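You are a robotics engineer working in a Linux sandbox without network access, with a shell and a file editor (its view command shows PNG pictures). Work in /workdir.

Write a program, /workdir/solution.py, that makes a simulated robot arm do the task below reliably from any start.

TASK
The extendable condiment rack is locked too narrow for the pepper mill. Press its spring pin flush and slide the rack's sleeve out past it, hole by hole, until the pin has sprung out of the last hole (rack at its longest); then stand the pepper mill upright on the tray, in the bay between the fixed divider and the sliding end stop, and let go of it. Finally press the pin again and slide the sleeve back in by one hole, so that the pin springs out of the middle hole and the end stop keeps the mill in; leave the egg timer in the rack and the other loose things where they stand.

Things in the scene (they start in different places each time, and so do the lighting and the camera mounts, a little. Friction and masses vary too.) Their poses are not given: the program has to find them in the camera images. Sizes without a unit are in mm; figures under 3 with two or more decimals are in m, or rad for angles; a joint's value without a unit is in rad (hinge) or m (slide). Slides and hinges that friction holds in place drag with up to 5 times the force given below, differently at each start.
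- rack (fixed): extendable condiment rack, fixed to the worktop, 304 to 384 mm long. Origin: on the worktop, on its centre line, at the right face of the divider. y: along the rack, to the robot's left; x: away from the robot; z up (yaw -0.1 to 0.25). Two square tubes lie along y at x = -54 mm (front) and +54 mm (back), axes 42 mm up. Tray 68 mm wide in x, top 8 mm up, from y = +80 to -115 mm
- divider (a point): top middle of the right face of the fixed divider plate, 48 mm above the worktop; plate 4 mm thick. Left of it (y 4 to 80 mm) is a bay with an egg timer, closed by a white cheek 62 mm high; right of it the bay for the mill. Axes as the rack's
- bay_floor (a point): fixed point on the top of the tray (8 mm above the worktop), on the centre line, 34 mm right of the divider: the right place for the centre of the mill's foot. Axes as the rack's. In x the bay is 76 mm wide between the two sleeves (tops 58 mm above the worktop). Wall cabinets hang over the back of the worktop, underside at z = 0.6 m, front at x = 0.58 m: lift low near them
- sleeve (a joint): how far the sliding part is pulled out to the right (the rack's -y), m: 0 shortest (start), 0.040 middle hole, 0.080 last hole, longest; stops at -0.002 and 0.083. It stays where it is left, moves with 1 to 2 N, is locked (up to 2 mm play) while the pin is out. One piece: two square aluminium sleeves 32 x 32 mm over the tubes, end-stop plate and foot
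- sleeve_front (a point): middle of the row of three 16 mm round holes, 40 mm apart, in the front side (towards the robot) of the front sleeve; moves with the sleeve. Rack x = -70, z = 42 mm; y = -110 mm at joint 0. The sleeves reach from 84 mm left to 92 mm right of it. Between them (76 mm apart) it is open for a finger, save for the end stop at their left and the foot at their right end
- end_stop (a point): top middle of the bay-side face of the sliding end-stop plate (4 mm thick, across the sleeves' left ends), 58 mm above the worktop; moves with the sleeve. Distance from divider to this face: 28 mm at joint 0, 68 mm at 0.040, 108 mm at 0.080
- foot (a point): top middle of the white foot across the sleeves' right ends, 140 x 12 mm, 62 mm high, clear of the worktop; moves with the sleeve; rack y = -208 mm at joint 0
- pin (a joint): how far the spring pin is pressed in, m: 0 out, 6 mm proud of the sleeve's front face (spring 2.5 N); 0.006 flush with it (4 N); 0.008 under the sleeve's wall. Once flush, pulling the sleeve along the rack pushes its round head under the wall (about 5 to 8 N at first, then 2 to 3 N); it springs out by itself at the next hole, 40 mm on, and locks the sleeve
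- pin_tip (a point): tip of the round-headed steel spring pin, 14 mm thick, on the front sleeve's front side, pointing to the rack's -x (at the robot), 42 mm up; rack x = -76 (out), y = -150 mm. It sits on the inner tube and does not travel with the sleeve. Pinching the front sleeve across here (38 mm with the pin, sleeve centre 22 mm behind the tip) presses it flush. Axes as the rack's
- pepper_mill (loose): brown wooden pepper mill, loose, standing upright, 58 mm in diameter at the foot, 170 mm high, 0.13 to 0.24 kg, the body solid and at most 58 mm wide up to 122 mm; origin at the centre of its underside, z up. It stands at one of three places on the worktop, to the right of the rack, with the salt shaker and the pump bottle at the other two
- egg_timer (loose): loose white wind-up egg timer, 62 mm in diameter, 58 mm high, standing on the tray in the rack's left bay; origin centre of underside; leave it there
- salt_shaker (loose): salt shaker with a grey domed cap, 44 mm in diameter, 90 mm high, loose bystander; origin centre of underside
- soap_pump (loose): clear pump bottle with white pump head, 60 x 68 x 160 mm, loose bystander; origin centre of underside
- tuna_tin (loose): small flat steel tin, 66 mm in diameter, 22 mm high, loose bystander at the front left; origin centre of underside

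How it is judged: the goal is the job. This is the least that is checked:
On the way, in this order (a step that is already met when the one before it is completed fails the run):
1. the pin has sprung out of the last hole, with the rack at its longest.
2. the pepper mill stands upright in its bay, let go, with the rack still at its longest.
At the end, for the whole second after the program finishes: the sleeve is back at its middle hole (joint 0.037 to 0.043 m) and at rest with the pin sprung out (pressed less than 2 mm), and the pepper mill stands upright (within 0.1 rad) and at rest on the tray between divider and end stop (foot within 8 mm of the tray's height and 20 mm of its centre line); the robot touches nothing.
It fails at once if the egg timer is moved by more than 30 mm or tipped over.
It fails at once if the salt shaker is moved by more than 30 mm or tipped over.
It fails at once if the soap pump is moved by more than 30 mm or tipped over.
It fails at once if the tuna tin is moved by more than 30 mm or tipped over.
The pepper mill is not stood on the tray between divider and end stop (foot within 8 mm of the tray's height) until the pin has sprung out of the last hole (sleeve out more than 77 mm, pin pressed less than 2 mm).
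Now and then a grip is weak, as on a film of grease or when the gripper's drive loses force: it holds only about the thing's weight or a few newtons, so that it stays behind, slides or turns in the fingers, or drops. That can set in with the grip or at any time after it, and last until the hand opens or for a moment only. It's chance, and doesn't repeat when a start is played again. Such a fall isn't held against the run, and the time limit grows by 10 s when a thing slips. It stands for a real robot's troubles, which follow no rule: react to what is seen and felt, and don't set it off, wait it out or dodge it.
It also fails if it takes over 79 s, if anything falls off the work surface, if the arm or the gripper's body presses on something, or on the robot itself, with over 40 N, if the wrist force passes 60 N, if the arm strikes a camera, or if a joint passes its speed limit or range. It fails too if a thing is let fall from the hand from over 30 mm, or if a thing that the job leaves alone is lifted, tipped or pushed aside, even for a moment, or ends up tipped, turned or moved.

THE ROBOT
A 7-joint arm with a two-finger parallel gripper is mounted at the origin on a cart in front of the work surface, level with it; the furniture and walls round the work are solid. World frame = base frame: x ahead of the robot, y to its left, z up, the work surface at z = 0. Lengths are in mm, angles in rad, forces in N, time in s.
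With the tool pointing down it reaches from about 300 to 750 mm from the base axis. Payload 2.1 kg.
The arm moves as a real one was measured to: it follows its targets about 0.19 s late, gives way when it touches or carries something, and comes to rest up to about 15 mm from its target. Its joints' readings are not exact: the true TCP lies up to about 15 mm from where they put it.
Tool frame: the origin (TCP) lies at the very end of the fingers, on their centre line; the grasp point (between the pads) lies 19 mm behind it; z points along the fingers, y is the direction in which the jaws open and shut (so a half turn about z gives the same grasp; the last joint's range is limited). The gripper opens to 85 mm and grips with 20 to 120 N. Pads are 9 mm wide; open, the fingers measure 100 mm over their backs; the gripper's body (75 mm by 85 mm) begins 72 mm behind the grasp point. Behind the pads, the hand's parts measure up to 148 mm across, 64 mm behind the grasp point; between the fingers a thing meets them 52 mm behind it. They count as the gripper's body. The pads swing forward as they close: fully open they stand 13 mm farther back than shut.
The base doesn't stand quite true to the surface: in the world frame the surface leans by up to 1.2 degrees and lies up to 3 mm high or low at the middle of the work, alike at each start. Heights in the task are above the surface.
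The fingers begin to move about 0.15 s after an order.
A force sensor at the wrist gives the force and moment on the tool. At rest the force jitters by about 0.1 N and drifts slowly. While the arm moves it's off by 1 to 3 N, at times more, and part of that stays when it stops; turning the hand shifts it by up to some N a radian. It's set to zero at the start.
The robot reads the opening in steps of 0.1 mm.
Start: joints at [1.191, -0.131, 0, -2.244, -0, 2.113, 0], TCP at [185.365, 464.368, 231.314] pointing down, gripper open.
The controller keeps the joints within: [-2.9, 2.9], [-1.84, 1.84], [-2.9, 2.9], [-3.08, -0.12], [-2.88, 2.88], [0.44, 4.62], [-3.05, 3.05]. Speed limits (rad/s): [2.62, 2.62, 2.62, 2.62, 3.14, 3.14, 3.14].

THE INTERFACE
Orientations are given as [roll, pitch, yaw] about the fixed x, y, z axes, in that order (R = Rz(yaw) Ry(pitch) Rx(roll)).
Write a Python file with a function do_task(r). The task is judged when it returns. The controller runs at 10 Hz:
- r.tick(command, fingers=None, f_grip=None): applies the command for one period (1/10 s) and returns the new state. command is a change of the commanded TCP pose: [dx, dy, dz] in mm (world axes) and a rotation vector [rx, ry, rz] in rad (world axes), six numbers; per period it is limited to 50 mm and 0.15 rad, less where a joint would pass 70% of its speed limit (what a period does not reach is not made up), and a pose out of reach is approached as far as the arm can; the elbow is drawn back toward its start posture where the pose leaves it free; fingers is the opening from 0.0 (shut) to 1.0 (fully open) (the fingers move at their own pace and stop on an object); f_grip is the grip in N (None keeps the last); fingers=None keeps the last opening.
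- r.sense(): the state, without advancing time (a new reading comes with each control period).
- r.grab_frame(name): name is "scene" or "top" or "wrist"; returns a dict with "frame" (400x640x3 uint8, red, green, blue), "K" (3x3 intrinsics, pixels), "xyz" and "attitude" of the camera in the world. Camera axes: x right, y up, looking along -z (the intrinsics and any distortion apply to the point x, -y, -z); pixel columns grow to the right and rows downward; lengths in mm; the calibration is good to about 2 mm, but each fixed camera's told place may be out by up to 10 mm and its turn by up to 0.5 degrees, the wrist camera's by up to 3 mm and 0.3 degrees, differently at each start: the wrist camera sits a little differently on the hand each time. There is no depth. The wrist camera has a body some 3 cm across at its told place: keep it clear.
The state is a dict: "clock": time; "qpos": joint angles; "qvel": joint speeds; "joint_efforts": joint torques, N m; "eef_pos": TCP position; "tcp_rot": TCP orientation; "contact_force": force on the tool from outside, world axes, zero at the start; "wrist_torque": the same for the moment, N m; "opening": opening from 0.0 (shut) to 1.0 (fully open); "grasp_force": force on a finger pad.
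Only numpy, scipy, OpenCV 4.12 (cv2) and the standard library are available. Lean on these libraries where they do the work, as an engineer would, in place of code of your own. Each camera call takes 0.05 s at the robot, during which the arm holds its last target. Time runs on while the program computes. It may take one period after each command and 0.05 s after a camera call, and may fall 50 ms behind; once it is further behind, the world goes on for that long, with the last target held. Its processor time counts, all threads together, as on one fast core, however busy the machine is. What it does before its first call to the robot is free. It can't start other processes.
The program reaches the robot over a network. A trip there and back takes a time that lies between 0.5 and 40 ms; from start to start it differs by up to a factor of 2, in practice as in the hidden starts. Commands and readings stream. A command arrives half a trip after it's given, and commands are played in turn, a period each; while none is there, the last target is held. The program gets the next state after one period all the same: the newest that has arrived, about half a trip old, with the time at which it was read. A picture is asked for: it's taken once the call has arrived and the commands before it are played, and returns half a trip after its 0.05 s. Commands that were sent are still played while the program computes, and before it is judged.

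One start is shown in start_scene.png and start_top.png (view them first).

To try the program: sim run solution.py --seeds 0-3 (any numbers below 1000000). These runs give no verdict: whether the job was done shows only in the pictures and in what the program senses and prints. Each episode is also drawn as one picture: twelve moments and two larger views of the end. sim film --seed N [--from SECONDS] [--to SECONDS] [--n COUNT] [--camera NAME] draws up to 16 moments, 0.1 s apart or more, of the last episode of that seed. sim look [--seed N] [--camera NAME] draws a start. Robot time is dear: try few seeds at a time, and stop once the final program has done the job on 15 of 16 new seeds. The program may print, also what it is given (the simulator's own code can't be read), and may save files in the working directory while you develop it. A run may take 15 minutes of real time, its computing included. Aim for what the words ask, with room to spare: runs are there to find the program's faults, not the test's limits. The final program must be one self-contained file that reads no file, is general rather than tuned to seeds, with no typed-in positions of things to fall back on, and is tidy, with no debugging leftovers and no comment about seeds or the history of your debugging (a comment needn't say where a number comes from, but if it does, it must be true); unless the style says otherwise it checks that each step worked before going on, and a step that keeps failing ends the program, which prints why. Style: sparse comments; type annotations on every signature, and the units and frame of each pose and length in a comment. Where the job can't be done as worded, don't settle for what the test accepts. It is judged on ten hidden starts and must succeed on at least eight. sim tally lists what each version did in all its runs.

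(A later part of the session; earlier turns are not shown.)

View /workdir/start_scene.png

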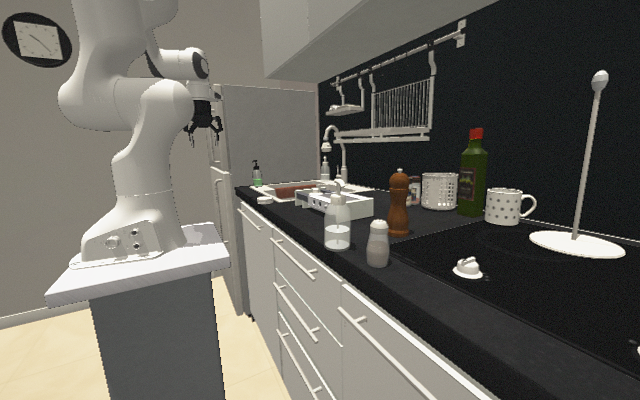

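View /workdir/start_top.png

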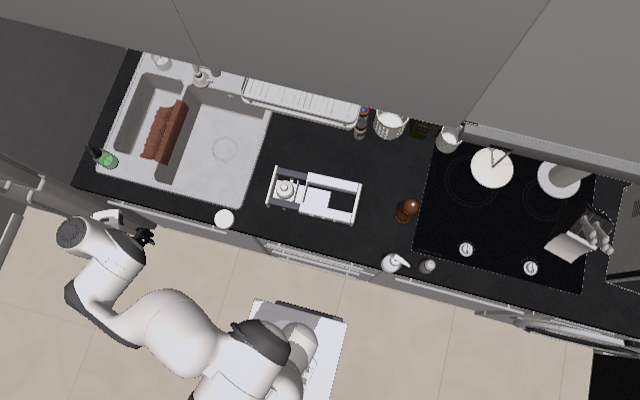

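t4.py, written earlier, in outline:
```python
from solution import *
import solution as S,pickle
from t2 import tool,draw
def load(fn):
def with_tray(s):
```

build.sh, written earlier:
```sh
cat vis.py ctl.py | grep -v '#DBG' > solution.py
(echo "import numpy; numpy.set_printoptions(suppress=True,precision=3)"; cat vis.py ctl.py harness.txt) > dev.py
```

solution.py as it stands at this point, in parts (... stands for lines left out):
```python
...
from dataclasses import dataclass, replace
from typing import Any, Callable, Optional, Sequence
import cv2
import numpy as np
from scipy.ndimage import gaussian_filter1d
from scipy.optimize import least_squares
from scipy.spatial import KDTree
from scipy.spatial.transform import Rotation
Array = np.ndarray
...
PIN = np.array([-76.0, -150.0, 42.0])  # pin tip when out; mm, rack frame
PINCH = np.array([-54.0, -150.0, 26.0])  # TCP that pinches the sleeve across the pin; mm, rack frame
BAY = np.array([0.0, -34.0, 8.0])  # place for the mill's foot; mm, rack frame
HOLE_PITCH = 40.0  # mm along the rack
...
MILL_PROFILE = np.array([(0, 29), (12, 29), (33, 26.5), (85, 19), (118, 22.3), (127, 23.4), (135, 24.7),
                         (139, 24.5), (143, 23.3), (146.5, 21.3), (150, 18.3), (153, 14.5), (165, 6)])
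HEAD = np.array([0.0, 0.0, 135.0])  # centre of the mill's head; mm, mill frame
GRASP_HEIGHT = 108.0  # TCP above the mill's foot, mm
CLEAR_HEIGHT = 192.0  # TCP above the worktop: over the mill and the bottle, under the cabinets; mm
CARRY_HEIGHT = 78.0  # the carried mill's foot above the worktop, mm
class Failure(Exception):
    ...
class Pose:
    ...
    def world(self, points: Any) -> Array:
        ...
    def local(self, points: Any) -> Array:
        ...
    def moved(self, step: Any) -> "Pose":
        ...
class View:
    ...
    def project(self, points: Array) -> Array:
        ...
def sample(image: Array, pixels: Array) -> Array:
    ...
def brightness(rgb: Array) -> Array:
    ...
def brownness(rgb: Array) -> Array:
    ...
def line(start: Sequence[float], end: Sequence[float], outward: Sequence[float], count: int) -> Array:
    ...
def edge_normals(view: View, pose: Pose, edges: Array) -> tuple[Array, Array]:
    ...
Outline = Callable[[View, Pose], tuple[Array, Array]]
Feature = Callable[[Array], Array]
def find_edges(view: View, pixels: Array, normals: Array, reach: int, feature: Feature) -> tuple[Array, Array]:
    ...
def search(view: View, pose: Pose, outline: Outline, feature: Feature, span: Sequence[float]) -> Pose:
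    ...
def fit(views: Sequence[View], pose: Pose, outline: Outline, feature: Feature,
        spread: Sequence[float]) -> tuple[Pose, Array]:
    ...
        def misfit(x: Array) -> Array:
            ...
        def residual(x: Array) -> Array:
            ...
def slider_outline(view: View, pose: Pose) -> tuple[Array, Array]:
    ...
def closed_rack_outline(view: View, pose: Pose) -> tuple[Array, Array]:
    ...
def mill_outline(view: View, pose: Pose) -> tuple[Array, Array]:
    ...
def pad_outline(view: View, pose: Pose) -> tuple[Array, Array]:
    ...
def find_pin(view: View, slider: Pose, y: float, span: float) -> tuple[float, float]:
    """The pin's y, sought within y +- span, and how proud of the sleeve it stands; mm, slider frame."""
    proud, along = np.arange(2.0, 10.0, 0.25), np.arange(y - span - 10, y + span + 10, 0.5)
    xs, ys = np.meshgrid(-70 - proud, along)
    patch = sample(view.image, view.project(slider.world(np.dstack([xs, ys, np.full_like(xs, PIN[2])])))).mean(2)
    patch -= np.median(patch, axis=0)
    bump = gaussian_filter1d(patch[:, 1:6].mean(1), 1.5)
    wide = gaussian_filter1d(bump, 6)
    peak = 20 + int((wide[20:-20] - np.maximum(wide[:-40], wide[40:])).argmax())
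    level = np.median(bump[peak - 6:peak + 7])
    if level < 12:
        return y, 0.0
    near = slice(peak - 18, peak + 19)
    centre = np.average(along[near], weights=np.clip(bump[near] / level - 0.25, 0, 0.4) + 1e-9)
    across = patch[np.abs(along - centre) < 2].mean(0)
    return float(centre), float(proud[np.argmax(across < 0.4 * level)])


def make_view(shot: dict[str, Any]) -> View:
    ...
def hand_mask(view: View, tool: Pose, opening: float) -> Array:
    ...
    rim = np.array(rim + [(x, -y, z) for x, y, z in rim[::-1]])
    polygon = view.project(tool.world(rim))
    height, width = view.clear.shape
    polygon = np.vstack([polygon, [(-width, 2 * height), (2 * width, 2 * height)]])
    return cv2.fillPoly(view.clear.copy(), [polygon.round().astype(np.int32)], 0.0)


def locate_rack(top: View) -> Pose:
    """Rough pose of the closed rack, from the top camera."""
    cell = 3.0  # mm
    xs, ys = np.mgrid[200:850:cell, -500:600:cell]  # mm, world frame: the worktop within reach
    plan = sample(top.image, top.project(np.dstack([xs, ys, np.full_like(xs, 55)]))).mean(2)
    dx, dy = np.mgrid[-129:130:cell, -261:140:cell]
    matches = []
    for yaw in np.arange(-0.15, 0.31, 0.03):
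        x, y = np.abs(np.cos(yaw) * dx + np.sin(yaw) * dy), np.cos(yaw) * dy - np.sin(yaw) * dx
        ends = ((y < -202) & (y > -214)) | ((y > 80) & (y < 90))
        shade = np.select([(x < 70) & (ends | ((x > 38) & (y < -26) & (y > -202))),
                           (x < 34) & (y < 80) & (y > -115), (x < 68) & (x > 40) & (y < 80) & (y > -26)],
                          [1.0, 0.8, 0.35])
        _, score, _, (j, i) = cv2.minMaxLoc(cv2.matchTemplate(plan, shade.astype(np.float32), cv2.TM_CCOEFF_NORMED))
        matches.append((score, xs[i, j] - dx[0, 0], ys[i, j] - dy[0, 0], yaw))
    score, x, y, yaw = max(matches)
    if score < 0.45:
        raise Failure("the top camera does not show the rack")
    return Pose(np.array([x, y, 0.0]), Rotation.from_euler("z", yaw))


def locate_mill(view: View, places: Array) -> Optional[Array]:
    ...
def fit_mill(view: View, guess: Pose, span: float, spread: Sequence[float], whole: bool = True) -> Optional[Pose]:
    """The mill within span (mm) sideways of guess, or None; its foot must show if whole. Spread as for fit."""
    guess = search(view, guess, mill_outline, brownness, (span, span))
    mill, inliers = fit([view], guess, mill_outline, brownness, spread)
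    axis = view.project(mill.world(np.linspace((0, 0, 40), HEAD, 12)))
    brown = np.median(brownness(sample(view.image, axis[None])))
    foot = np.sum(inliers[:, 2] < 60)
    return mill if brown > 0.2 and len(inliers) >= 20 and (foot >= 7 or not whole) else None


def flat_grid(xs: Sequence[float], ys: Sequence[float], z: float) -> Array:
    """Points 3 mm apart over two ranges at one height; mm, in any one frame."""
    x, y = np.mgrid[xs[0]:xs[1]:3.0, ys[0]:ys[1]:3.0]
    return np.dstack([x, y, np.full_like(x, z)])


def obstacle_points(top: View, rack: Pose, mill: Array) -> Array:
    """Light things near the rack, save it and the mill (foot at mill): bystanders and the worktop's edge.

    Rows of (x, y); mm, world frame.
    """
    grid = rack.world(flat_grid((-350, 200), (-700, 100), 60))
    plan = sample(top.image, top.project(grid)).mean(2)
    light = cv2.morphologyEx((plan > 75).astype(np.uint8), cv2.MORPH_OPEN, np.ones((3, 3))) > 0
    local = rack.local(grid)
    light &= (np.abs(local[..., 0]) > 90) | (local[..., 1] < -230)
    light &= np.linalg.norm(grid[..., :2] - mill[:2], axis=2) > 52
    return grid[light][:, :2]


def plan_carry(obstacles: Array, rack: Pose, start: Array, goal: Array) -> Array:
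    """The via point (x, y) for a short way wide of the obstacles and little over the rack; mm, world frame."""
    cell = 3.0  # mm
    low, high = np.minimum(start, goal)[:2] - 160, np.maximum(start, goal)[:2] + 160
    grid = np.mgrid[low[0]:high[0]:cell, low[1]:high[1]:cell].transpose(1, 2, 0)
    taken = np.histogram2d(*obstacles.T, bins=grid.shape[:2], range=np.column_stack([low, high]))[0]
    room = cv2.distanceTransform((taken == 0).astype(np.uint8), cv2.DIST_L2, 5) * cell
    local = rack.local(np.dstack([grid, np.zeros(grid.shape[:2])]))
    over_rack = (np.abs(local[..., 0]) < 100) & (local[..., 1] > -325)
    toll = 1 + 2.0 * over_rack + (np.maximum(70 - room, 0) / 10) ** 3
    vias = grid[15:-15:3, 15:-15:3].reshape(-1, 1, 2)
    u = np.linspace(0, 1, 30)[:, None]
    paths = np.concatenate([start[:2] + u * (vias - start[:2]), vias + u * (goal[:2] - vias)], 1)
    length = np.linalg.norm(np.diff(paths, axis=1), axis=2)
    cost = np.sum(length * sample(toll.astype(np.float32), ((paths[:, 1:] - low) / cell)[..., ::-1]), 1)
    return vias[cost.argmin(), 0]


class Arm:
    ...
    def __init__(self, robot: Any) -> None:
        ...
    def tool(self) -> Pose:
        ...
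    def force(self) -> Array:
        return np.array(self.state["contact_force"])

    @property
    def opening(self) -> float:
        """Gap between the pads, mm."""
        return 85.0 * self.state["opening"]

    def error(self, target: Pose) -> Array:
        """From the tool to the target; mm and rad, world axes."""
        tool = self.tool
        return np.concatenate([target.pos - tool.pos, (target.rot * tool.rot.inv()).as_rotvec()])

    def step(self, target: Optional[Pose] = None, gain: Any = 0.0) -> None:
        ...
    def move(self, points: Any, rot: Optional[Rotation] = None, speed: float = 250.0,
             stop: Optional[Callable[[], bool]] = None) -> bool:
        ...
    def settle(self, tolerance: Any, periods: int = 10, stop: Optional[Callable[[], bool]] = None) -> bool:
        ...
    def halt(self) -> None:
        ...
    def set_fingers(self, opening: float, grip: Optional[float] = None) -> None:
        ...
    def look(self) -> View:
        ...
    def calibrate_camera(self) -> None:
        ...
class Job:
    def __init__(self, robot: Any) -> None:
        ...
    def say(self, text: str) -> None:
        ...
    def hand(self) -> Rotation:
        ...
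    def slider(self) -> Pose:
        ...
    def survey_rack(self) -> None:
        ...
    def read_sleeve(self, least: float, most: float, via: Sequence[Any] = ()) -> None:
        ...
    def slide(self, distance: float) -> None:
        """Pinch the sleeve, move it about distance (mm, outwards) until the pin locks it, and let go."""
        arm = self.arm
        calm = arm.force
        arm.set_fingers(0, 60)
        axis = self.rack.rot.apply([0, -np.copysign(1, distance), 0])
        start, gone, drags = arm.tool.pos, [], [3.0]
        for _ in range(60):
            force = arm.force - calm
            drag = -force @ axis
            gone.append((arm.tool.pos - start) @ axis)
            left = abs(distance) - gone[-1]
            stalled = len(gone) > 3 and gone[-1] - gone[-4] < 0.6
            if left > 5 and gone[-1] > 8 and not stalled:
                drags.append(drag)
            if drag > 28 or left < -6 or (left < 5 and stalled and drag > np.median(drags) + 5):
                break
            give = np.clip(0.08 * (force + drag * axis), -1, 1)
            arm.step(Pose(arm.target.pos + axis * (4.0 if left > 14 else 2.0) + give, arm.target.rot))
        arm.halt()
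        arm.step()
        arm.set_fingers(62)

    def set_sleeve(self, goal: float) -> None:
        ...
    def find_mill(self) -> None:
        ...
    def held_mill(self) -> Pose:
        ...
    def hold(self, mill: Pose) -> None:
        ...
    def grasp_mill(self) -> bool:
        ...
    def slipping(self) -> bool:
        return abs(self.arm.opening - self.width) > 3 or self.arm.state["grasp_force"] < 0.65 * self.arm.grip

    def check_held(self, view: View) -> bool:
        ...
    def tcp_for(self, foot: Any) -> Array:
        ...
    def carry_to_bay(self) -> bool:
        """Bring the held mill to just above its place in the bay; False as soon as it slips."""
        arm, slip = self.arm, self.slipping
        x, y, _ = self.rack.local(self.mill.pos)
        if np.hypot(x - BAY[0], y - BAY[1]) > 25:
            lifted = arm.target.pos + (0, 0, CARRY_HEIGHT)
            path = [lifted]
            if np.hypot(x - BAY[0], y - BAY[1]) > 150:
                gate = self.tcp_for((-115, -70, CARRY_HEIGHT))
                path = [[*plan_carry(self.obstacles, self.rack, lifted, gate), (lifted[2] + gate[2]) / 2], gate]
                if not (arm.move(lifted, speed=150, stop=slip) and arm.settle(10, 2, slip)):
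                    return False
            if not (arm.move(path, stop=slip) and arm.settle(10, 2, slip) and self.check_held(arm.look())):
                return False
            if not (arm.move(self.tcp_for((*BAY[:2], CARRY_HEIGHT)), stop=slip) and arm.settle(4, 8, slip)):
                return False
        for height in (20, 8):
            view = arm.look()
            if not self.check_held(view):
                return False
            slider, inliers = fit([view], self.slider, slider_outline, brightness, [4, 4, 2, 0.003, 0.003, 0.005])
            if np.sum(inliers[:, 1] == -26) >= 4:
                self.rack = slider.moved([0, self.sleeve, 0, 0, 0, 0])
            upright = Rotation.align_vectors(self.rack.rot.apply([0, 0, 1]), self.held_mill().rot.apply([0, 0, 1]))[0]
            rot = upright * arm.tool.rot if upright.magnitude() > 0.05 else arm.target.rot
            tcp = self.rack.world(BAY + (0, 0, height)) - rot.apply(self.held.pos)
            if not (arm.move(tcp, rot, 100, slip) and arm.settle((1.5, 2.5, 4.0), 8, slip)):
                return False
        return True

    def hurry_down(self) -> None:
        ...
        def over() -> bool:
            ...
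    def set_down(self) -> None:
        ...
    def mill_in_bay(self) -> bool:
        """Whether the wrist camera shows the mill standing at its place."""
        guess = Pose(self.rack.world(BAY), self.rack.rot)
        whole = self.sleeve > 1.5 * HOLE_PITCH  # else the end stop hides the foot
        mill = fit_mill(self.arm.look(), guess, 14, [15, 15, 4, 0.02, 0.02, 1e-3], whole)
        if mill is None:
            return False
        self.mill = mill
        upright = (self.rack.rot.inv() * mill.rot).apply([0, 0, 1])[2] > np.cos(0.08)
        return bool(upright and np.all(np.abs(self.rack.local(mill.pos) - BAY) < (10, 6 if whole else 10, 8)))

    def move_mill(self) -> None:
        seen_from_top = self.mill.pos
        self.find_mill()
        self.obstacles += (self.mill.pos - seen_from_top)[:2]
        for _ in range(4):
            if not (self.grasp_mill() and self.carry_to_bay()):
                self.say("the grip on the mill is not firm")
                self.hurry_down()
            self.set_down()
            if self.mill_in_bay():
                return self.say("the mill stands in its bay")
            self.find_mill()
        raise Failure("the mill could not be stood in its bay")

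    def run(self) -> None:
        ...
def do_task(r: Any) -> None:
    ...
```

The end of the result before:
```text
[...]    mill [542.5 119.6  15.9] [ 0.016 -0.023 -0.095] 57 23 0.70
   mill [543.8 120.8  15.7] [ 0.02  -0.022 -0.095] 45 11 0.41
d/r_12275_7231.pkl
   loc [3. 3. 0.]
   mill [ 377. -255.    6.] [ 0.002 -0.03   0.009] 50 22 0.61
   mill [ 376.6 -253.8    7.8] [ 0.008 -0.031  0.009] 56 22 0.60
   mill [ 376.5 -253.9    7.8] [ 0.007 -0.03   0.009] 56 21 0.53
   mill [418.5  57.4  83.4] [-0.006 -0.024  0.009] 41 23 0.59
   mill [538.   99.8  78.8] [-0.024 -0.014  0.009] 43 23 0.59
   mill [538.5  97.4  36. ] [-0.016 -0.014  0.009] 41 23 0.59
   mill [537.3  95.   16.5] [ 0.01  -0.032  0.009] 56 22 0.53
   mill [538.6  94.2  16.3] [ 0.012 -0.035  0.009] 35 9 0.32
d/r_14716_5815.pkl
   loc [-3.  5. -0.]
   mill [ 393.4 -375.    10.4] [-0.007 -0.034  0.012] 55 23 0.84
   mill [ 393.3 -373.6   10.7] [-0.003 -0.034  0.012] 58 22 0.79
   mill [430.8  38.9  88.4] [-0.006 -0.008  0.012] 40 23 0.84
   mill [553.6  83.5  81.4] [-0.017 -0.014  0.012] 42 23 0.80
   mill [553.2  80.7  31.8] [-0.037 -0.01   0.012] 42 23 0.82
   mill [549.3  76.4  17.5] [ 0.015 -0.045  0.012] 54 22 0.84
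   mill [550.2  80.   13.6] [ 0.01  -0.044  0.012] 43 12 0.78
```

```bash
cd /workdir; cat > t9.py <<'E'
from t4 import *
import re
src=open('solution.py').read().replace("    if level < 12:","    print('level %.0f'%level,end=' ')\n    if level < 12:");ns={'__name__':'solution'};exec(src,ns)
for blk in open('o1.txt').read().split('\nseed '):
    fn=re.search(r'd/r_\S+',blk)
    if not fn: continue
    V=load(fn[0])
    for t,s,p,e in re.findall(r'([\d.]+) s  sleeve out by (\S+) mm.*\n.*?\[(.*?)\] \[(.*?)\]',blk):
        k=min(V,key=lambda k:abs(k-float(t)));rot=Rotation.from_euler('xyz',np.array(e.split(),float));s=float(s)
        Q=Pose(np.array(p.split(),float)-rot.apply(PIN),rot).moved([0,-s,0,0,0,0]);Q,inl=fit([V[k]],Q,slider_outline,brightness,[5,10,5,.01,.01,.01])
        a=ns['find_pin'](V[k],Q,-150+s,7);print(round(a[0]+150,1),a[1],'empty',find_pin(V[k],Q,-180+s,7)[1],end=' | ')
    print()
E
python3 t9.py; python3 - <<'E'
c=open('ctl.py').read()
c=c.replace('''            if drag > 28 or left < -6 or (left < 5 and stalled and drag > np.median(drags) + 5):
                break
''','''            locked = left < 5 and stalled and drag > np.median(drags) + 5
            if locked or arm.weak or drag > 26 or left < -6:
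                break
''')
c=c.replace('''    def error(self''','''    @property
    def weak(self) -> bool:
        """Whether the pads press much less than ordered."""
        return self.state["grasp_force"] < 0.65 * self.grip

    def error(self''')
c=c.replace('''self.arm.state["grasp_force"] < 0.65 * self.arm.grip''','self.arm.weak')
c=c.replace("np.linspace((0, 0, 40), HEAD, 12)","np.linspace((0, 0, 60), HEAD, 12)")
c=c.replace('''        self.say(f"   in bay {self.rack.local(mill.pos).round(1)} {(self.rack.rot.inv() * mill.rot).as_rotvec()}")  #DBG
        upright = (self.rack.rot.inv() * mill.rot).apply([0, 0, 1])[2] > np.cos(0.08)
        return bool(upright and np.all(np.abs(self.rack.local(mill.pos) - BAY) < (10, 6 if whole else 10, 8)))''',
'''        off = self.rack.local(mill.pos) - BAY  # mm, rack frame
        lean = np.arccos(np.clip(mill.rot.apply(UP) @ self.rack.rot.apply(UP), -1, 1))
        self.say(f"mill ({off[0]:.1f}, {off[1]:.1f}, {off[2]:.1f}) mm from its place, leaning {lean:.2f} rad")
        return bool(lean < 0.08 and np.all(np.abs(off) < (10, 6 if whole else 10, 8)))''')
c=c.replace('''                return self.say("the mill stands in its bay")''','''                return''')
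c=c.replace("apply([0, 0, 1])","apply(UP)")
c=c.replace('''    cell = 3.0  # mm
    xs, ys = np.mgrid[200:850:cell, -500:600:cell]  # mm, world frame: the worktop within reach
    plan = sample(top.image, top.project(np.dstack([xs, ys, np.full_like(xs, 55)]))).mean(2)
    dx, dy = np.mgrid[-129:130:cell, -261:140:cell]
''','''    grid = flat_grid((200, 850), (-500, 600), 55)  # the worktop within reach; mm, world frame
    plan = sample(top.image, top.project(grid)).mean(2)
    dx, dy, _ = flat_grid((-129, 130), (-261, 140), 0).transpose(2, 0, 1)  # mm from the rack's origin, world axes
''').replace("xs[i, j] - dx[0, 0], ys[i, j] - dy[0, 0]","grid[i, j, 0] - dx[0, 0], grid[i, j, 1] - dy[0, 0]")
c=c.replace('"""Rough pose of the closed rack, from the top camera."""','"""Rough pose of the closed rack (mm, world frame), by matching its plan in the top view."""')
a=c.index("def flat_grid");b=c.index("def obstacle_points");fg=c[a:b];c=c[:a]+c[b:];c=c.replace("def locate_rack",fg+"def locate_rack")
open('ctl.py','w').write(c)
v=open('vis.py').read()
v=v.replace("PIN = np","UP = np.array([0.0, 0.0, 1.0])\nPIN = np",1)
open('vis.py','w').write(v)
E
sh build.sh; cat solution.py
```

```text
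level 139 -0.7 5.5 empty 0.0 | level 139 41.1 6.0 empty 0.0 | level 79 81.1 6.0 empty 0.0 | level 76 81.2 6.0 empty 0.0 | level 83 38.3 6.0 empty 0.0 | 
level 101 -1.2 5.5 empty 0.0 | level 99 39.7 5.5 empty 0.0 | level 96 80.0 5.75 empty 0.0 | level 100 80.1 5.75 empty 0.0 | level 103 37.2 5.5 empty 0.0 | 
level 142 -0.6 5.5 empty 0.0 | level 82 41.0 6.0 empty 0.0 | level 88 81.1 5.75 empty 0.0 | level 88 81.9 6.0 empty 0.0 | level 87 38.2 5.75 empty 0.0 | 
level 47 -1.1 5.5 empty 0.0 | level 54 40.1 5.75 empty 0.0 | level 60 80.4 6.0 empty 0.0 | level 59 80.8 6.25 empty 0.0 | level 59 37.7 6.0 empty 0.0 | 
level 131 -0.5 5.5 empty 0.0 | level 132 40.9 5.75 empty 0.0 | level 48 81.4 6.0 empty 0.0 | level 49 81.5 6.0 empty 0.0 | level 51 38.1 5.5 empty 0.0 | 
level 119 -0.7 5.25 empty 0.0 | level 122 41.0 5.5 empty 0.0 | level 71 80.3 5.5 empty 0.0 | level 98 80.3 5.25 empty 0.0 | level 58 37.3 5.25 empty 0.0 | 
level 89 -1.1 5.25 empty 0.0 | level 45 40.0 5.5 empty 0.0 | level 49 80.2 5.75 empty 0.0 | level 47 80.3 5.75 empty 0.0 | level 49 37.4 5.5 empty 0.0 | 
level 78 -1.2 5.5 empty 0.0 | level 77 39.7 5.75 empty 0.0 | level 76 79.8 5.75 empty 0.0 | level 78 80.1 5.75 empty 0.0 | level 80 37.3 5.5 empty 0.0 | 
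"""Extend the condiment rack, stand the pepper mill in it, and close the rack by one hole.

Lengths are in mm, angles in rad, forces in N, times in s. Frames: world (the robot's base, as its
joint readings put it), tool, rack and mill, all as in the task's description.
"""
from dataclasses import dataclass, replace
from typing import Any, Callable, Optional, Sequence

import cv2
import numpy as np
from scipy.ndimage import gaussian_filter1d
from scipy.optimize import least_squares
from scipy.spatial import KDTree
from scipy.spatial.transform import Rotation

Array = np.ndarray
cv2.setNumThreads(1)

UP = np.array([0.0, 0.0, 1.0])
PIN = np.array([-76.0, -150.0, 42.0])  # pin tip when out; mm, rack frame
PINCH = np.array([-54.0, -150.0, 26.0])  # TCP that pinches the sleeve across the pin; mm, rack frame
BAY = np.array([0.0, -34.0, 8.0])  # place for the mill's foot; mm, rack frame
HOLE_PITCH = 40.0  # mm along the rack
# The mill's outline as (height, radius); mm, mill frame
MILL_PROFILE = np.array([(0, 29), (12, 29), (33, 26.5), (85, 19), (118, 22.3), (127, 23.4), (135, 24.7),
                         (139, 24.5), (143, 23.3), (146.5, 21.3), (150, 18.3), (153, 14.5), (165, 6)])
HEAD = np.array([0.0, 0.0, 135.0])  # centre of the mill's head; mm, mill frame
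GRASP_HEIGHT = 108.0  # TCP above the mill's foot, mm
CLEAR_HEIGHT = 192.0  # TCP above the worktop: over the mill and the bottle, under the cabinets; mm
CARRY_HEIGHT = 78.0  # the carried mill's foot above the worktop, mm


class Failure(Exception):
    """A step that could not be done."""


@dataclass
class Pose:
    pos: Array  # origin; mm, world frame
    rot: Rotation  # body to world

    def world(self, points: Any) -> Array:
        """Points in mm, from the body's frame to the world's."""
        return np.asarray(points, float) @ self.rot.as_matrix().T + self.pos

    def local(self, points: Any) -> Array:
        """Points in mm, from the world's frame to the body's."""
        return (np.asarray(points, float) - self.pos) @ self.rot.as_matrix()

    def moved(self, step: Any) -> "Pose":
        """The pose shifted (mm) and turned (rotation vector, rad) by six numbers in its own frame."""
        return Pose(self.world(step[:3]), self.rot * Rotation.from_rotvec(step[3:6]))


@dataclass
class View:
    image: Array  # RGB, float32
    K: Array
    eye: Pose  # camera in the world, mm; x right, y down, z ahead
    clear: Array  # mask of the pixels that the hand does not hide

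    def project(self, points: Array) -> Array:
        """Pixels of points given in mm, world frame."""
        p = self.eye.local(points) @ self.K.T
        return p[..., :2] / p[..., 2:]


def sample(image: Array, pixels: Array) -> Array:
    return cv2.remap(image, pixels.astype(np.float32), None, cv2.INTER_LINEAR)


def brightness(rgb: Array) -> Array:
    return np.log(rgb @ np.full(3, 1 / 3, np.float32) + 15)


def brownness(rgb: Array) -> Array:
    """About 0.4 to 1 on the mill, below 0.15 on grey things and on the pale floor."""
    total = rgb @ np.ones(3, np.float32)
    return 2 * (rgb @ np.float32([2, -1, -1])) / (total + 40) - total / 3000


def line(start: Sequence[float], end: Sequence[float], outward: Sequence[float], count: int) -> Array:
    """Rows of (point, direction along the edge, direction to its dark side); mm, in the frame given."""
    along = np.subtract(end, start) / np.linalg.norm(np.subtract(end, start))
    return np.hstack([np.linspace(start, end, count), np.tile([*along, *outward], (count, 1))])


def edge_normals(view: View, pose: Pose, edges: Array) -> tuple[Array, Array]:
    """The points of edges (mm, body frame) and their outward normals in the image."""
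    at, along, out = (view.project(pose.world(edges[:, :3] + d)) for d in (0, edges[:, 3:6], edges[:, 6:]))
    normals = (along - at)[:, ::-1] * [1, -1]
    normals *= np.sign(np.sum(normals * (out - at), 1, keepdims=True))
    return edges[:, :3], normals / np.linalg.norm(normals, axis=1, keepdims=True)


Outline = Callable[[View, Pose], tuple[Array, Array]]
Feature = Callable[[Array], Array]


def find_edges(view: View, pixels: Array, normals: Array, reach: int, feature: Feature) -> tuple[Array, Array]:
    """Per normal, how many pixels out the feature drops most, and whether that is a clear edge."""
    steps = np.arange(-reach - 3, reach + 3.1, 0.5)
    grid = pixels[:, None] + steps[:, None] * normals[:, None]
    side = normals[:, None, ::-1] * [1, -1]
    rgb = sum(sample(view.image, grid + k * side) for k in range(-2, 3)) / 5
    value = feature(rgb)
    drop = (value[:, :-6] - value[:, 6:])[:, 3:-3]
    best = drop.argmax(1)
    rows = np.arange(len(pixels))[:, None]
    window = best[:, None] + np.arange(13)
    colours = rgb[rows, window]
    slope = np.einsum("nkc,nc->nk", -np.diff(colours, axis=1), colours[:, 2] - colours[:, -3])
    weight = np.maximum(slope - 0.25 * slope.max(1, keepdims=True), 0) + 1e-9
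    offset = np.sum(weight * (steps[window[:, :-1]] + 0.25), 1) / weight.sum(1)
    seen = sample(view.clear, grid)[rows, window].min(1) > 0.99
    return offset, seen & (drop.max(1) > 0.2)


def search(view: View, pose: Pose, outline: Outline, feature: Feature, span: Sequence[float]) -> Pose:
    """The best match of the outline within +-span (mm, body x and y) of the pose."""
    points, normals = outline(view, pose)
    smooth = cv2.GaussianBlur(feature(view.image), (0, 0), 2.0)
    slope = np.dstack([cv2.Sobel(smooth, -1, 1, 0) * view.clear, cv2.Sobel(smooth, -1, 0, 1) * view.clear])
    shifts = np.mgrid[-span[0]:span[0] + 1:2.0, -span[1]:span[1] + 1:2.0, 0:1].reshape(3, -1).T
    fall = -np.sum(sample(slope, view.project(pose.world(points + shifts[:, None]))) * normals, -1)
    return Pose(pose.world(shifts[np.tanh(fall).sum(1).argmax()]), pose.rot)


def fit(views: Sequence[View], pose: Pose, outline: Outline, feature: Feature,
        spread: Sequence[float]) -> tuple[Pose, Array]:
    """Fit an outline to the views, from a pose known to +-spread (mm and rad, body frame).

    Also returns the outline's points that lie on an edge; mm, body frame.
    """
    step = np.zeros(6)
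    for reach in (7, 4, 2):
        found = []
        for view in views:
            points, normals = outline(view, pose.moved(step))
            pixels = view.project(pose.moved(step).world(points))
            offset, ok = find_edges(view, pixels, normals, reach, feature)
            found.append((view, points[ok], normals[ok], np.sum(pixels * normals, 1)[ok] + offset[ok]))

        def misfit(x: Array) -> Array:
            trial = pose.moved(x)
            return np.concatenate([np.sum(v.project(trial.world(p)) * n, 1) - d for v, p, n, d in found])

        def residual(x: Array) -> Array:
            e = misfit(x)
            return np.concatenate([np.sign(e) * np.sqrt(np.log1p((4 * e / reach) ** 2)) * reach / 4, x / spread])

        step = least_squares(residual, step, x_scale=spread, method="lm", ftol=1e-3, max_nfev=60).x
    return pose.moved(step), np.vstack([p for _, p, _, _ in found])[np.abs(misfit(step)) < 1.0]


def slider_outline(view: View, pose: Pose) -> tuple[Array, Array]:
    """Outer edges of the rack's sliding part; mm, in the rack frame carried along with the sleeve."""
    eye = pose.local(view.eye.pos)
    edges = []
    for side in (-1, 1):
        outer = 58 if side * eye[0] < 70 else 26
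        edges.append(line((70 * side, -32, outer), (70 * side, -196, outer), (side, 0, 0), 30))
        edges.append(line((44 * side, -26, 58), (64 * side, -26, 58), (0, 1, 0), 5))
        if side * eye[0] > 38:
            edges.append(line((38 * side, -125, 58), (38 * side, -190, 58), (-side, 0, 0), 10))
    # The foot's rim is rounded, so its outline depends on the line of sight.
    radius = 4.0
    centre = np.array([0, -214 + radius, 62 - radius])
    sight = eye - centre
    rim = centre + radius * np.array([0, -sight[2], sight[1]]) / np.hypot(*sight[1:])
    if eye[1] > -214:
        edges.append(line(rim - (62, 0, 0), rim + (62, 0, 0), (0, -1, 0), 24))
    else:
        edges.append(line((-62, -214, 4), (62, -214, 4), (0, -1, 0), 24))
    return edge_normals(view, pose, np.vstack(edges))


def closed_rack_outline(view: View, pose: Pose) -> tuple[Array, Array]:
    """The sliding part's edges and lower ones that reveal the rack's tilt, seen from the front; mm, rack frame."""
    lower = np.vstack([line((34, -45, 8), (34, -110, 8), (1, 0, 0), 12),
                       line((-28, -115, 8), (28, -115, 8), (0, -1, 0), 10),
                       line((38, -125, 26), (38, -190, 26), (-1, 0, 0), 12)])
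    points, normals = zip(slider_outline(view, pose), edge_normals(view, pose, lower))
    return np.vstack(points), np.vstack(normals)


def mill_outline(view: View, pose: Pose) -> tuple[Array, Array]:
    """Points of the mill (mm, mill frame) on the convex hull of its image, with their normals there."""
    turn = np.linspace(0, 2 * np.pi, 48, endpoint=False)
    points = np.vstack([np.column_stack([r * np.cos(turn), r * np.sin(turn), np.full(48, z)])
                        for z, r in MILL_PROFILE])
    pixels = view.project(pose.world(points))
    hull = cv2.convexHull(pixels.astype(np.float32), returnPoints=False)[:, 0]
    sides = np.roll(pixels[hull], -1, 0) - pixels[hull]
    sides /= np.linalg.norm(sides, axis=1, keepdims=True)
    normals = (sides + np.roll(sides, 1, 0))[:, ::-1] * [1, -1]
    return points[hull], normals / np.linalg.norm(normals, axis=1, keepdims=True)


def pad_outline(view: View, pose: Pose) -> tuple[Array, Array]:
    """The border of each open finger's grey side with its black pad; mm, tool frame."""
    edges = []
    for side in (-1, 1):
        y = 43.5 * side
        edges.append(line((-4.5, y, -26), (-4.5, y, -55), (0, -side, 0), 12))
        edges.append(line((-3, y, -59.4), (2.5, y, -59.4), (0, 0, 1), 8))
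    return edge_normals(view, pose, np.vstack(edges))


def find_pin(view: View, slider: Pose, y: float, span: float) -> tuple[float, float]:
    """The pin's y, sought within y +- span, and how proud of the sleeve it stands; mm, slider frame."""
    proud, along = np.arange(2.0, 10.0, 0.25), np.arange(y - span - 10, y + span + 10, 0.5)
    xs, ys = np.meshgrid(-70 - proud, along)
    patch = sample(view.image, view.project(slider.world(np.dstack([xs, ys, np.full_like(xs, PIN[2])])))).mean(2)
    patch -= np.median(patch, axis=0)
    bump = gaussian_filter1d(patch[:, 1:6].mean(1), 1.5)
    wide = gaussian_filter1d(bump, 6)
    peak = 20 + int((wide[20:-20] - np.maximum(wide[:-40], wide[40:])).argmax())
    level = np.median(bump[peak - 6:peak + 7])
    if level < 12:
        return y, 0.0
    near = slice(peak - 18, peak + 19)
    centre = np.average(along[near], weights=np.clip(bump[near] / level - 0.25, 0, 0.4) + 1e-9)
    across = patch[np.abs(along - centre) < 2].mean(0)
    return float(centre), float(proud[np.argmax(across < 0.4 * level)])


def make_view(shot: dict[str, Any]) -> View:
    rot = Rotation.from_euler("xyz", shot["attitude"]) * Rotation.from_euler("x", np.pi)
    image = shot["frame"].astype(np.float32)
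    return View(image, np.asarray(shot["K"]), Pose(np.array(shot["xyz"]), rot), np.ones(image.shape[:2], np.float32))


def hand_mask(view: View, tool: Pose, opening: float) -> Array:
    """Pixels of the wrist view that the hand does not hide; opening in mm."""
    half = opening / 2 - 2
    rim = [(0, 140, -75), (-9, half + 45, -60), (-9, half + 12, -8), (-9, half, -8), (4, half, -8), (4, half, -55), (6, 20, -75)]
    rim = np.array(rim + [(x, -y, z) for x, y, z in rim[::-1]])
    polygon = view.project(tool.world(rim))
    height, width = view.clear.shape
    polygon = np.vstack([polygon, [(-width, 2 * height), (2 * width, 2 * height)]])
    return cv2.fillPoly(view.clear.copy(), [polygon.round().astype(np.int32)], 0.0)


def flat_grid(xs: Sequence[float], ys: Sequence[float], z: float) -> Array:
    """Points 3 mm apart over two ranges at one height; mm, in any one frame."""
    x, y = np.mgrid[xs[0]:xs[1]:3.0, ys[0]:ys[1]:3.0]
    return np.dstack([x, y, np.full_like(x, z)])


def locate_rack(top: View) -> Pose:
    """Rough pose of the closed rack (mm, world frame), by matching its plan in the top view."""
    grid = flat_grid((200, 850), (-500, 600), 55)  # the worktop within reach; mm, world frame
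    plan = sample(top.image, top.project(grid)).mean(2)
    dx, dy, _ = flat_grid((-129, 130), (-261, 140), 0).transpose(2, 0, 1)  # mm from the rack's origin, world axes
    matches = []
    for yaw in np.arange(-0.15, 0.31, 0.03):
        x, y = np.abs(np.cos(yaw) * dx + np.sin(yaw) * dy), np.cos(yaw) * dy - np.sin(yaw) * dx
        ends = ((y < -202) & (y > -214)) | ((y > 80) & (y < 90))
        shade = np.select([(x < 70) & (ends | ((x > 38) & (y < -26) & (y > -202))),
                           (x < 34) & (y < 80) & (y > -115), (x < 68) & (x > 40) & (y < 80) & (y > -26)],
                          [1.0, 0.8, 0.35])
        _, score, _, (j, i) = cv2.minMaxLoc(cv2.matchTemplate(plan, shade.astype(np.float32), cv2.TM_CCOEFF_NORMED))
        matches.append((score, grid[i, j, 0] - dx[0, 0], grid[i, j, 1] - dy[0, 0], yaw))
    score, x, y, yaw = max(matches)
    if score < 0.45:
        raise Failure("the top camera does not show the rack")
    return Pose(np.array([x, y, 0.0]), Rotation.from_euler("z", yaw))


def locate_mill(view: View, places: Array) -> Optional[Array]:
    """Roughly where the upright mill's foot is among a grid of places 3 mm apart; mm, world frame."""
    pixels = view.project(places + (0, 0, 85))
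    brown = cv2.blur(brownness(sample(view.image, pixels)) * sample(view.clear, pixels), (3, 3))
    patches = cv2.blur(brown, (11, 11))
    peak = np.unravel_index(patches.argmax(), patches.shape)
< truncated lines 285-396 >
...n into something")
        return True

    def settle(self, tolerance: Any, periods: int = 10, stop: Optional[Callable[[], bool]] = None) -> bool:
        """Wait up to so many periods for the TCP to rest within tolerance (mm, tool axes); False if stopped."""
        for _ in range(periods):
            before = self.tool.pos
            self.step(gain=0.3)
            if stop and stop():
                return False
            error, drift = np.abs(self.tool.local([self.target.pos, before]))
            if np.all(error < tolerance) and np.all(drift < np.multiply(tolerance, 0.3)):
                break
        return True

    def halt(self) -> None:
        """Aim at where the tool is now, which also takes the load off whatever it touches."""
        self.past = [self.tool] * 2
        self.step(Pose(self.tool.pos, self.target.rot))

    def set_fingers(self, opening: float, grip: Optional[float] = None) -> None:
        """Drive the fingers to an opening (mm) and wait until they stop."""
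        self.fingers, self.grip = opening / 85.0, grip or self.grip
        for i in range(15):
            before = self.opening
            self.step()
            if abs(self.opening - opening) < 2 or (i >= 2 and abs(self.opening - before) < 0.3):
                return

    def look(self) -> View:
        view = make_view(self.robot.grab_frame("wrist"))
        view.eye.pos += self.tool.rot.apply(self.mount)
        return replace(view, clear=hand_mask(view, self.tool, self.opening))

    def calibrate_camera(self) -> None:
        """Find the wrist camera's offset on the hand from where it shows the open fingers."""
        view = make_view(self.robot.grab_frame("wrist"))
        pads, inliers = fit([view], self.tool, pad_outline, brightness, [4, 4, 4, 1e-4, 1e-4, 1e-4])
        offset = -self.tool.local(pads.pos)
        if len(inliers) >= 28 and np.abs(offset).max() < 5:
            self.mount = offset


class Job:
    def __init__(self, robot: Any) -> None:
        self.arm = Arm(robot)
        top = make_view(robot.grab_frame("top"))
        self.arm.calibrate_camera()
        self.rack = locate_rack(top)
        x, y, _ = self.rack.pos
        place = locate_mill(top, flat_grid((x - 260, x + 140), (y - 700, y - 200), 0))
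        if place is None:
            raise Failure("the top camera does not show the pepper mill")
        self.mill = Pose(place, Rotation.identity())
        self.obstacles = obstacle_points(top, self.rack, place)  # mm, world frame
        self.sleeve = 0.0  # how far the sleeve is out, mm
        self.pin_out = True
        self.held = self.mill  # while gripped: the mill in the tool frame, mm
        self.width = 0.0  # the fingers' opening on the mill, mm

    def say(self, text: str) -> None:
        print(f"{self.arm.state['clock']:5.1f} s  {text}")

    @property
    def hand(self) -> Rotation:
        """Fingers down, jaws across the rack, wrist camera on the side away from the bay."""
        return self.rack.rot * Rotation.from_euler("xyz", [np.pi, 0, np.pi / 2])

    @property
    def slider(self) -> Pose:
        """The rack frame carried along with the sleeve."""
        return self.rack.moved([0, -self.sleeve, 0, 0, 0, 0])

    def survey_rack(self) -> None:
        self.arm.move(self.rack.world([-54, -75, 210]), self.hand, speed=400)
        self.arm.settle(6)
        view = self.arm.look()
        guess = search(view, self.rack, slider_outline, brightness, (36, 36))
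        guess, _ = fit([view], guess, slider_outline, brightness, [15, 15, 15, 0.01, 0.01, 0.05])
        self.rack, inliers = fit([view], guess, closed_rack_outline, brightness, [15, 15, 15, 0.03, 0.03, 0.05])
        if len(inliers) < 60:
            raise Failure("the wrist camera does not show the rack")

    def read_sleeve(self, least: float, most: float, via: Sequence[Any] = ()) -> None:
        """From above the pin, update the rack's pose, the pin's state and the sleeve's travel.

        The travel lies between least and most (mm). The hand passes the via points (mm, rack frame).
        """
        arm = self.arm
        arm.move(self.rack.world([*via, (PINCH[0], -125 - most / 2, 92)]), self.hand)
        arm.settle(5)
        self.sleeve = (least + most) / 2
        for _ in range(3):
            view = arm.look()
            guess = search(view, self.slider, slider_outline, brightness, (6, (most - least) / 2 + 8))
            slider, inliers = fit([view], guess, slider_outline, brightness, [5, 10, 5, 0.01, 0.01, 0.01])
            if min(np.sum(inliers[:, 0] == -70), np.sum(inliers[:, 0] == 70), np.sum(inliers[:, 1] < -200)) >= 6:
                break
            arm.move(arm.target.pos + (0, 0, 15))
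            arm.settle(5)
        else:
            raise Failure("the wrist camera does not show the sleeve")
        expected = slider.local(self.rack.world(PIN))[1]
        y, proud = find_pin(view, slider, expected, 7)
        self.pin_out = proud >= 4
        self.sleeve = (y if self.pin_out else expected) - PIN[1]
        self.rack = slider.moved([0, self.sleeve, 0, 0, 0, 0])
        self.say(f"sleeve out by {self.sleeve:.1f} mm, pin {proud:.1f} mm proud")

    def slide(self, distance: float) -> None:
        """Pinch the sleeve, move it about distance (mm, outwards) until the pin locks it, and let go."""
        arm = self.arm
        calm = arm.force
        arm.set_fingers(0, 60)
        axis = self.rack.rot.apply([0, -np.copysign(1, distance), 0])
        start, gone, drags = arm.tool.pos, [], [3.0]
        for _ in range(60):
            force = arm.force - calm
            drag = -force @ axis
            gone.append((arm.tool.pos - start) @ axis)
            left = abs(distance) - gone[-1]
            stalled = len(gone) > 3 and gone[-1] - gone[-4] < 0.6
            if left > 5 and gone[-1] > 8 and not stalled:
                drags.append(drag)
            locked = left < 5 and stalled and drag > np.median(drags) + 5
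            if locked or arm.weak or drag > 26 or left < -6:
                break
            give = np.clip(0.08 * (force + drag * axis), -1, 1)
            arm.step(Pose(arm.target.pos + axis * (4.0 if left > 14 else 2.0) + give, arm.target.rot))
        arm.halt()
        arm.step()
        arm.set_fingers(62)

    def set_sleeve(self, goal: float) -> None:
        """Work the sleeve hole by hole until the pin has sprung out at goal (mm of travel)."""
        arm, tries = self.arm, 0
        while not (self.pin_out and abs(self.sleeve - goal) < 5):
            tries += 1
            if tries > 5:
                raise Failure(f"the pin does not lock the sleeve at {goal:.0f} mm")
            if self.pin_out:
                hole = HOLE_PITCH * (round(self.sleeve / HOLE_PITCH) + np.sign(goal - self.sleeve))
                pinch = PINCH
            else:
                # Between holes: pinch the plain wall beside the hole, so that the pin can spring out.
                hole = min(goal, HOLE_PITCH * max(1, np.ceil(self.sleeve / HOLE_PITCH)))
                pinch = PINCH + (0, hole - self.sleeve - HOLE_PITCH / 2, 0)
            arm.fingers = 62 / 85
            arm.move(self.rack.world(pinch), self.hand, speed=150)
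            arm.settle((1.2, 2.0, 4.0), 15)
            self.slide(hole - self.sleeve)
            self.read_sleeve(min(hole, self.sleeve), max(hole, self.sleeve))

    def find_mill(self) -> None:
        """Look for the standing mill from above, around where it was last known."""
        arm = self.arm
        arm.fingers = 1.0
        place = np.array([*self.mill.pos[:2], self.rack.pos[2]])
        for _ in range(3):
            here, above = arm.target.pos, place + (0, 0, CLEAR_HEIGHT)
            arm.move([[*(here + 0.2 * (above - here))[:2], above[2]], above], self.hand, speed=350)
            arm.settle(6)
            view = arm.look()
            seen = locate_mill(view, place + flat_grid((-180, 180), (-180, 180), 0))
            if seen is None:
                break
            mill = fit_mill(view, Pose(seen, self.rack.rot), 30, [15, 15, 6, 0.02, 0.02, 1e-3])
            if mill:
                self.mill = mill
                return
            place = seen
        raise Failure("the mill is not standing where the wrist camera can see it")

    def held_mill(self) -> Pose:
        tool = self.arm.tool
        return Pose(tool.world(self.held.pos), tool.rot * self.held.rot)

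    def hold(self, mill: Pose) -> None:
        tool = self.arm.tool
        self.held = Pose(tool.local(mill.pos), tool.rot.inv() * mill.rot)

    def grasp_mill(self) -> bool:
        arm = self.arm
        for look in range(3):
            grasp = self.mill.world(HEAD) + self.hand.apply([0, 0, HEAD[2] - GRASP_HEIGHT])
            if look and np.all(np.abs(arm.tool.local(grasp)) < (2.5, 3.5, 5)):
                break
            arm.move(grasp, self.hand, speed=150)
            arm.settle((1.5, 2.5, 4.0))
            self.mill = fit_mill(arm.look(), self.mill, 4, [15, 15, 4, 0.02, 0.02, 1e-3]) or self.mill
        arm.set_fingers(0, 80)
        self.width = arm.opening
        self.hold(self.mill)
        return 38 < self.width < 52 and not self.slipping()

    def slipping(self) -> bool:
        return abs(self.arm.opening - self.width) > 3 or self.arm.weak

    def check_held(self, view: View) -> bool:
        mill = fit_mill(view, self.held_mill(), 6, [5, 5, 10, 0.06, 0.06, 1e-3])
        if mill:
            self.hold(mill)
        return mill is not None and not self.slipping()

    def tcp_for(self, foot: Any) -> Array:
        """The TCP (mm, world frame) that puts the held mill's foot at foot (mm, rack frame)."""
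        return self.rack.world(foot) - self.arm.tool.rot.apply(self.held.pos)

    def carry_to_bay(self) -> bool:
        """Bring the held mill to just above its place in the bay; False as soon as it slips."""
        arm, slip = self.arm, self.slipping
        x, y, _ = self.rack.local(self.mill.pos)
        if np.hypot(x - BAY[0], y - BAY[1]) > 25:
            lifted = arm.target.pos + (0, 0, CARRY_HEIGHT)
            path = [lifted]
            if np.hypot(x - BAY[0], y - BAY[1]) > 150:
                gate = self.tcp_for((-115, -70, CARRY_HEIGHT))
                path = [[*plan_carry(self.obstacles, self.rack, lifted, gate), (lifted[2] + gate[2]) / 2], gate]
                if not (arm.move(lifted, speed=150, stop=slip) and arm.settle(10, 2, slip)):
                    return False
            if not (arm.move(path, stop=slip) and arm.settle(10, 2, slip) and self.check_held(arm.look())):
                return False
            if not (arm.move(self.tcp_for((*BAY[:2], CARRY_HEIGHT)), stop=slip) and arm.settle(4, 8, slip)):
                return False
        for height in (20, 8):
            view = arm.look()
            if not self.check_held(view):
                return False
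            slider, inliers = fit([view], self.slider, slider_outline, brightness, [4, 4, 2, 0.003, 0.003, 0.005])
            if np.sum(inliers[:, 1] == -26) >= 4:
                self.rack = slider.moved([0, self.sleeve, 0, 0, 0, 0])
            upright = Rotation.align_vectors(self.rack.rot.apply(UP), self.held_mill().rot.apply(UP))[0]
            rot = upright * arm.tool.rot if upright.magnitude() > 0.05 else arm.target.rot
            tcp = self.rack.world(BAY + (0, 0, height)) - rot.apply(self.held.pos)
            if not (arm.move(tcp, rot, 100, slip) and arm.settle((1.5, 2.5, 4.0), 8, slip)):
                return False
        return True

    def hurry_down(self) -> None:
        """Take a slipping mill to just above the nearest place where it can stand."""
        arm = self.arm
        foot = self.rack.local(arm.target.world(self.held.pos))
        if arm.opening < 3 or foot[2] < BAY[2] + 15:
            return
        spots = foot + np.mgrid[-96:97:4.0, -96:97:4.0, 0:1].reshape(3, -1).T
        x, y, _ = spots.T
        in_bay = (np.abs(x) < 3) & (y < -32) & (y > -60)
        beside = (np.abs(x) > 110) | (y < -335)
        roomy = KDTree(self.obstacles).query(self.rack.world(spots)[:, :2], distance_upper_bound=50)[0] > 42
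        spot = spots[np.argmin(np.linalg.norm(spots - foot, axis=1) + 1e3 * ~(in_bay | (beside & roomy)))]
        calm = arm.force

        def over() -> bool:
            return arm.opening < 3 or (arm.force - calm)[2] > 5

        if arm.move([self.tcp_for(spot), self.tcp_for((*spot[:2], BAY[2] + 8))], stop=over):
            arm.settle(4, 3, over)

    def set_down(self) -> None:
        """Lower whatever is still between the fingers until it stands, and let go."""
        arm = self.arm
        arm.halt()
        calm = arm.force
        for _ in range(60):
            if arm.opening < 3 or (arm.force - calm)[2] > 4 or self.rack.local(arm.tool.pos)[2] < GRASP_HEIGHT - 8:
                break
            arm.step(Pose(arm.target.pos - (0, 0, 2.0), arm.target.rot))
        self.mill = self.held_mill()
        arm.halt()
        arm.set_fingers(85)

    def mill_in_bay(self) -> bool:
        """Whether the wrist camera shows the mill standing at its place."""
        guess = Pose(self.rack.world(BAY), self.rack.rot)
        whole = self.sleeve > 1.5 * HOLE_PITCH  # else the end stop hides the foot
        mill = fit_mill(self.arm.look(), guess, 14, [15, 15, 4, 0.02, 0.02, 1e-3], whole)
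        if mill is None:
            return False
        self.mill = mill
        off = self.rack.local(mill.pos) - BAY  # mm, rack frame
        lean = np.arccos(np.clip(mill.rot.apply(UP) @ self.rack.rot.apply(UP), -1, 1))
        self.say(f"mill ({off[0]:.1f}, {off[1]:.1f}, {off[2]:.1f}) mm from its place, leaning {lean:.2f} rad")
        return bool(lean < 0.08 and np.all(np.abs(off) < (10, 6 if whole else 10, 8)))

    def move_mill(self) -> None:
        seen_from_top = self.mill.pos
        self.find_mill()
        self.obstacles += (self.mill.pos - seen_from_top)[:2]
        for _ in range(4):
            if not (self.grasp_mill() and self.carry_to_bay()):
                self.say("the grip on the mill is not firm")
                self.hurry_down()
            self.set_down()
            if self.mill_in_bay():
                return
            self.find_mill()
        raise Failure("the mill could not be stood in its bay")

    def run(self) -> None:
        self.survey_rack()
        self.read_sleeve(0, 0)
        self.set_sleeve(2 * HOLE_PITCH)
        self.move_mill()
        x, y, z = self.rack.local(self.arm.target.pos)
        self.read_sleeve(self.sleeve, self.sleeve, [(x, y - 10, z + 12), (x, y - 70, z + 12)])
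        self.set_sleeve(HOLE_PITCH)
        self.arm.fingers = 1.0
        self.arm.move(self.rack.world([(-30, -130, 150), (0, -70, 185)]))
        self.arm.settle(6)
        if not self.mill_in_bay():
            raise Failure("the mill does not stand in its place after closing the rack")
        self.say("done")


def do_task(r: Any) -> None:
    try:
        Job(r).run()
    except Failure as why:
        print(f"stopped: {why}")
```

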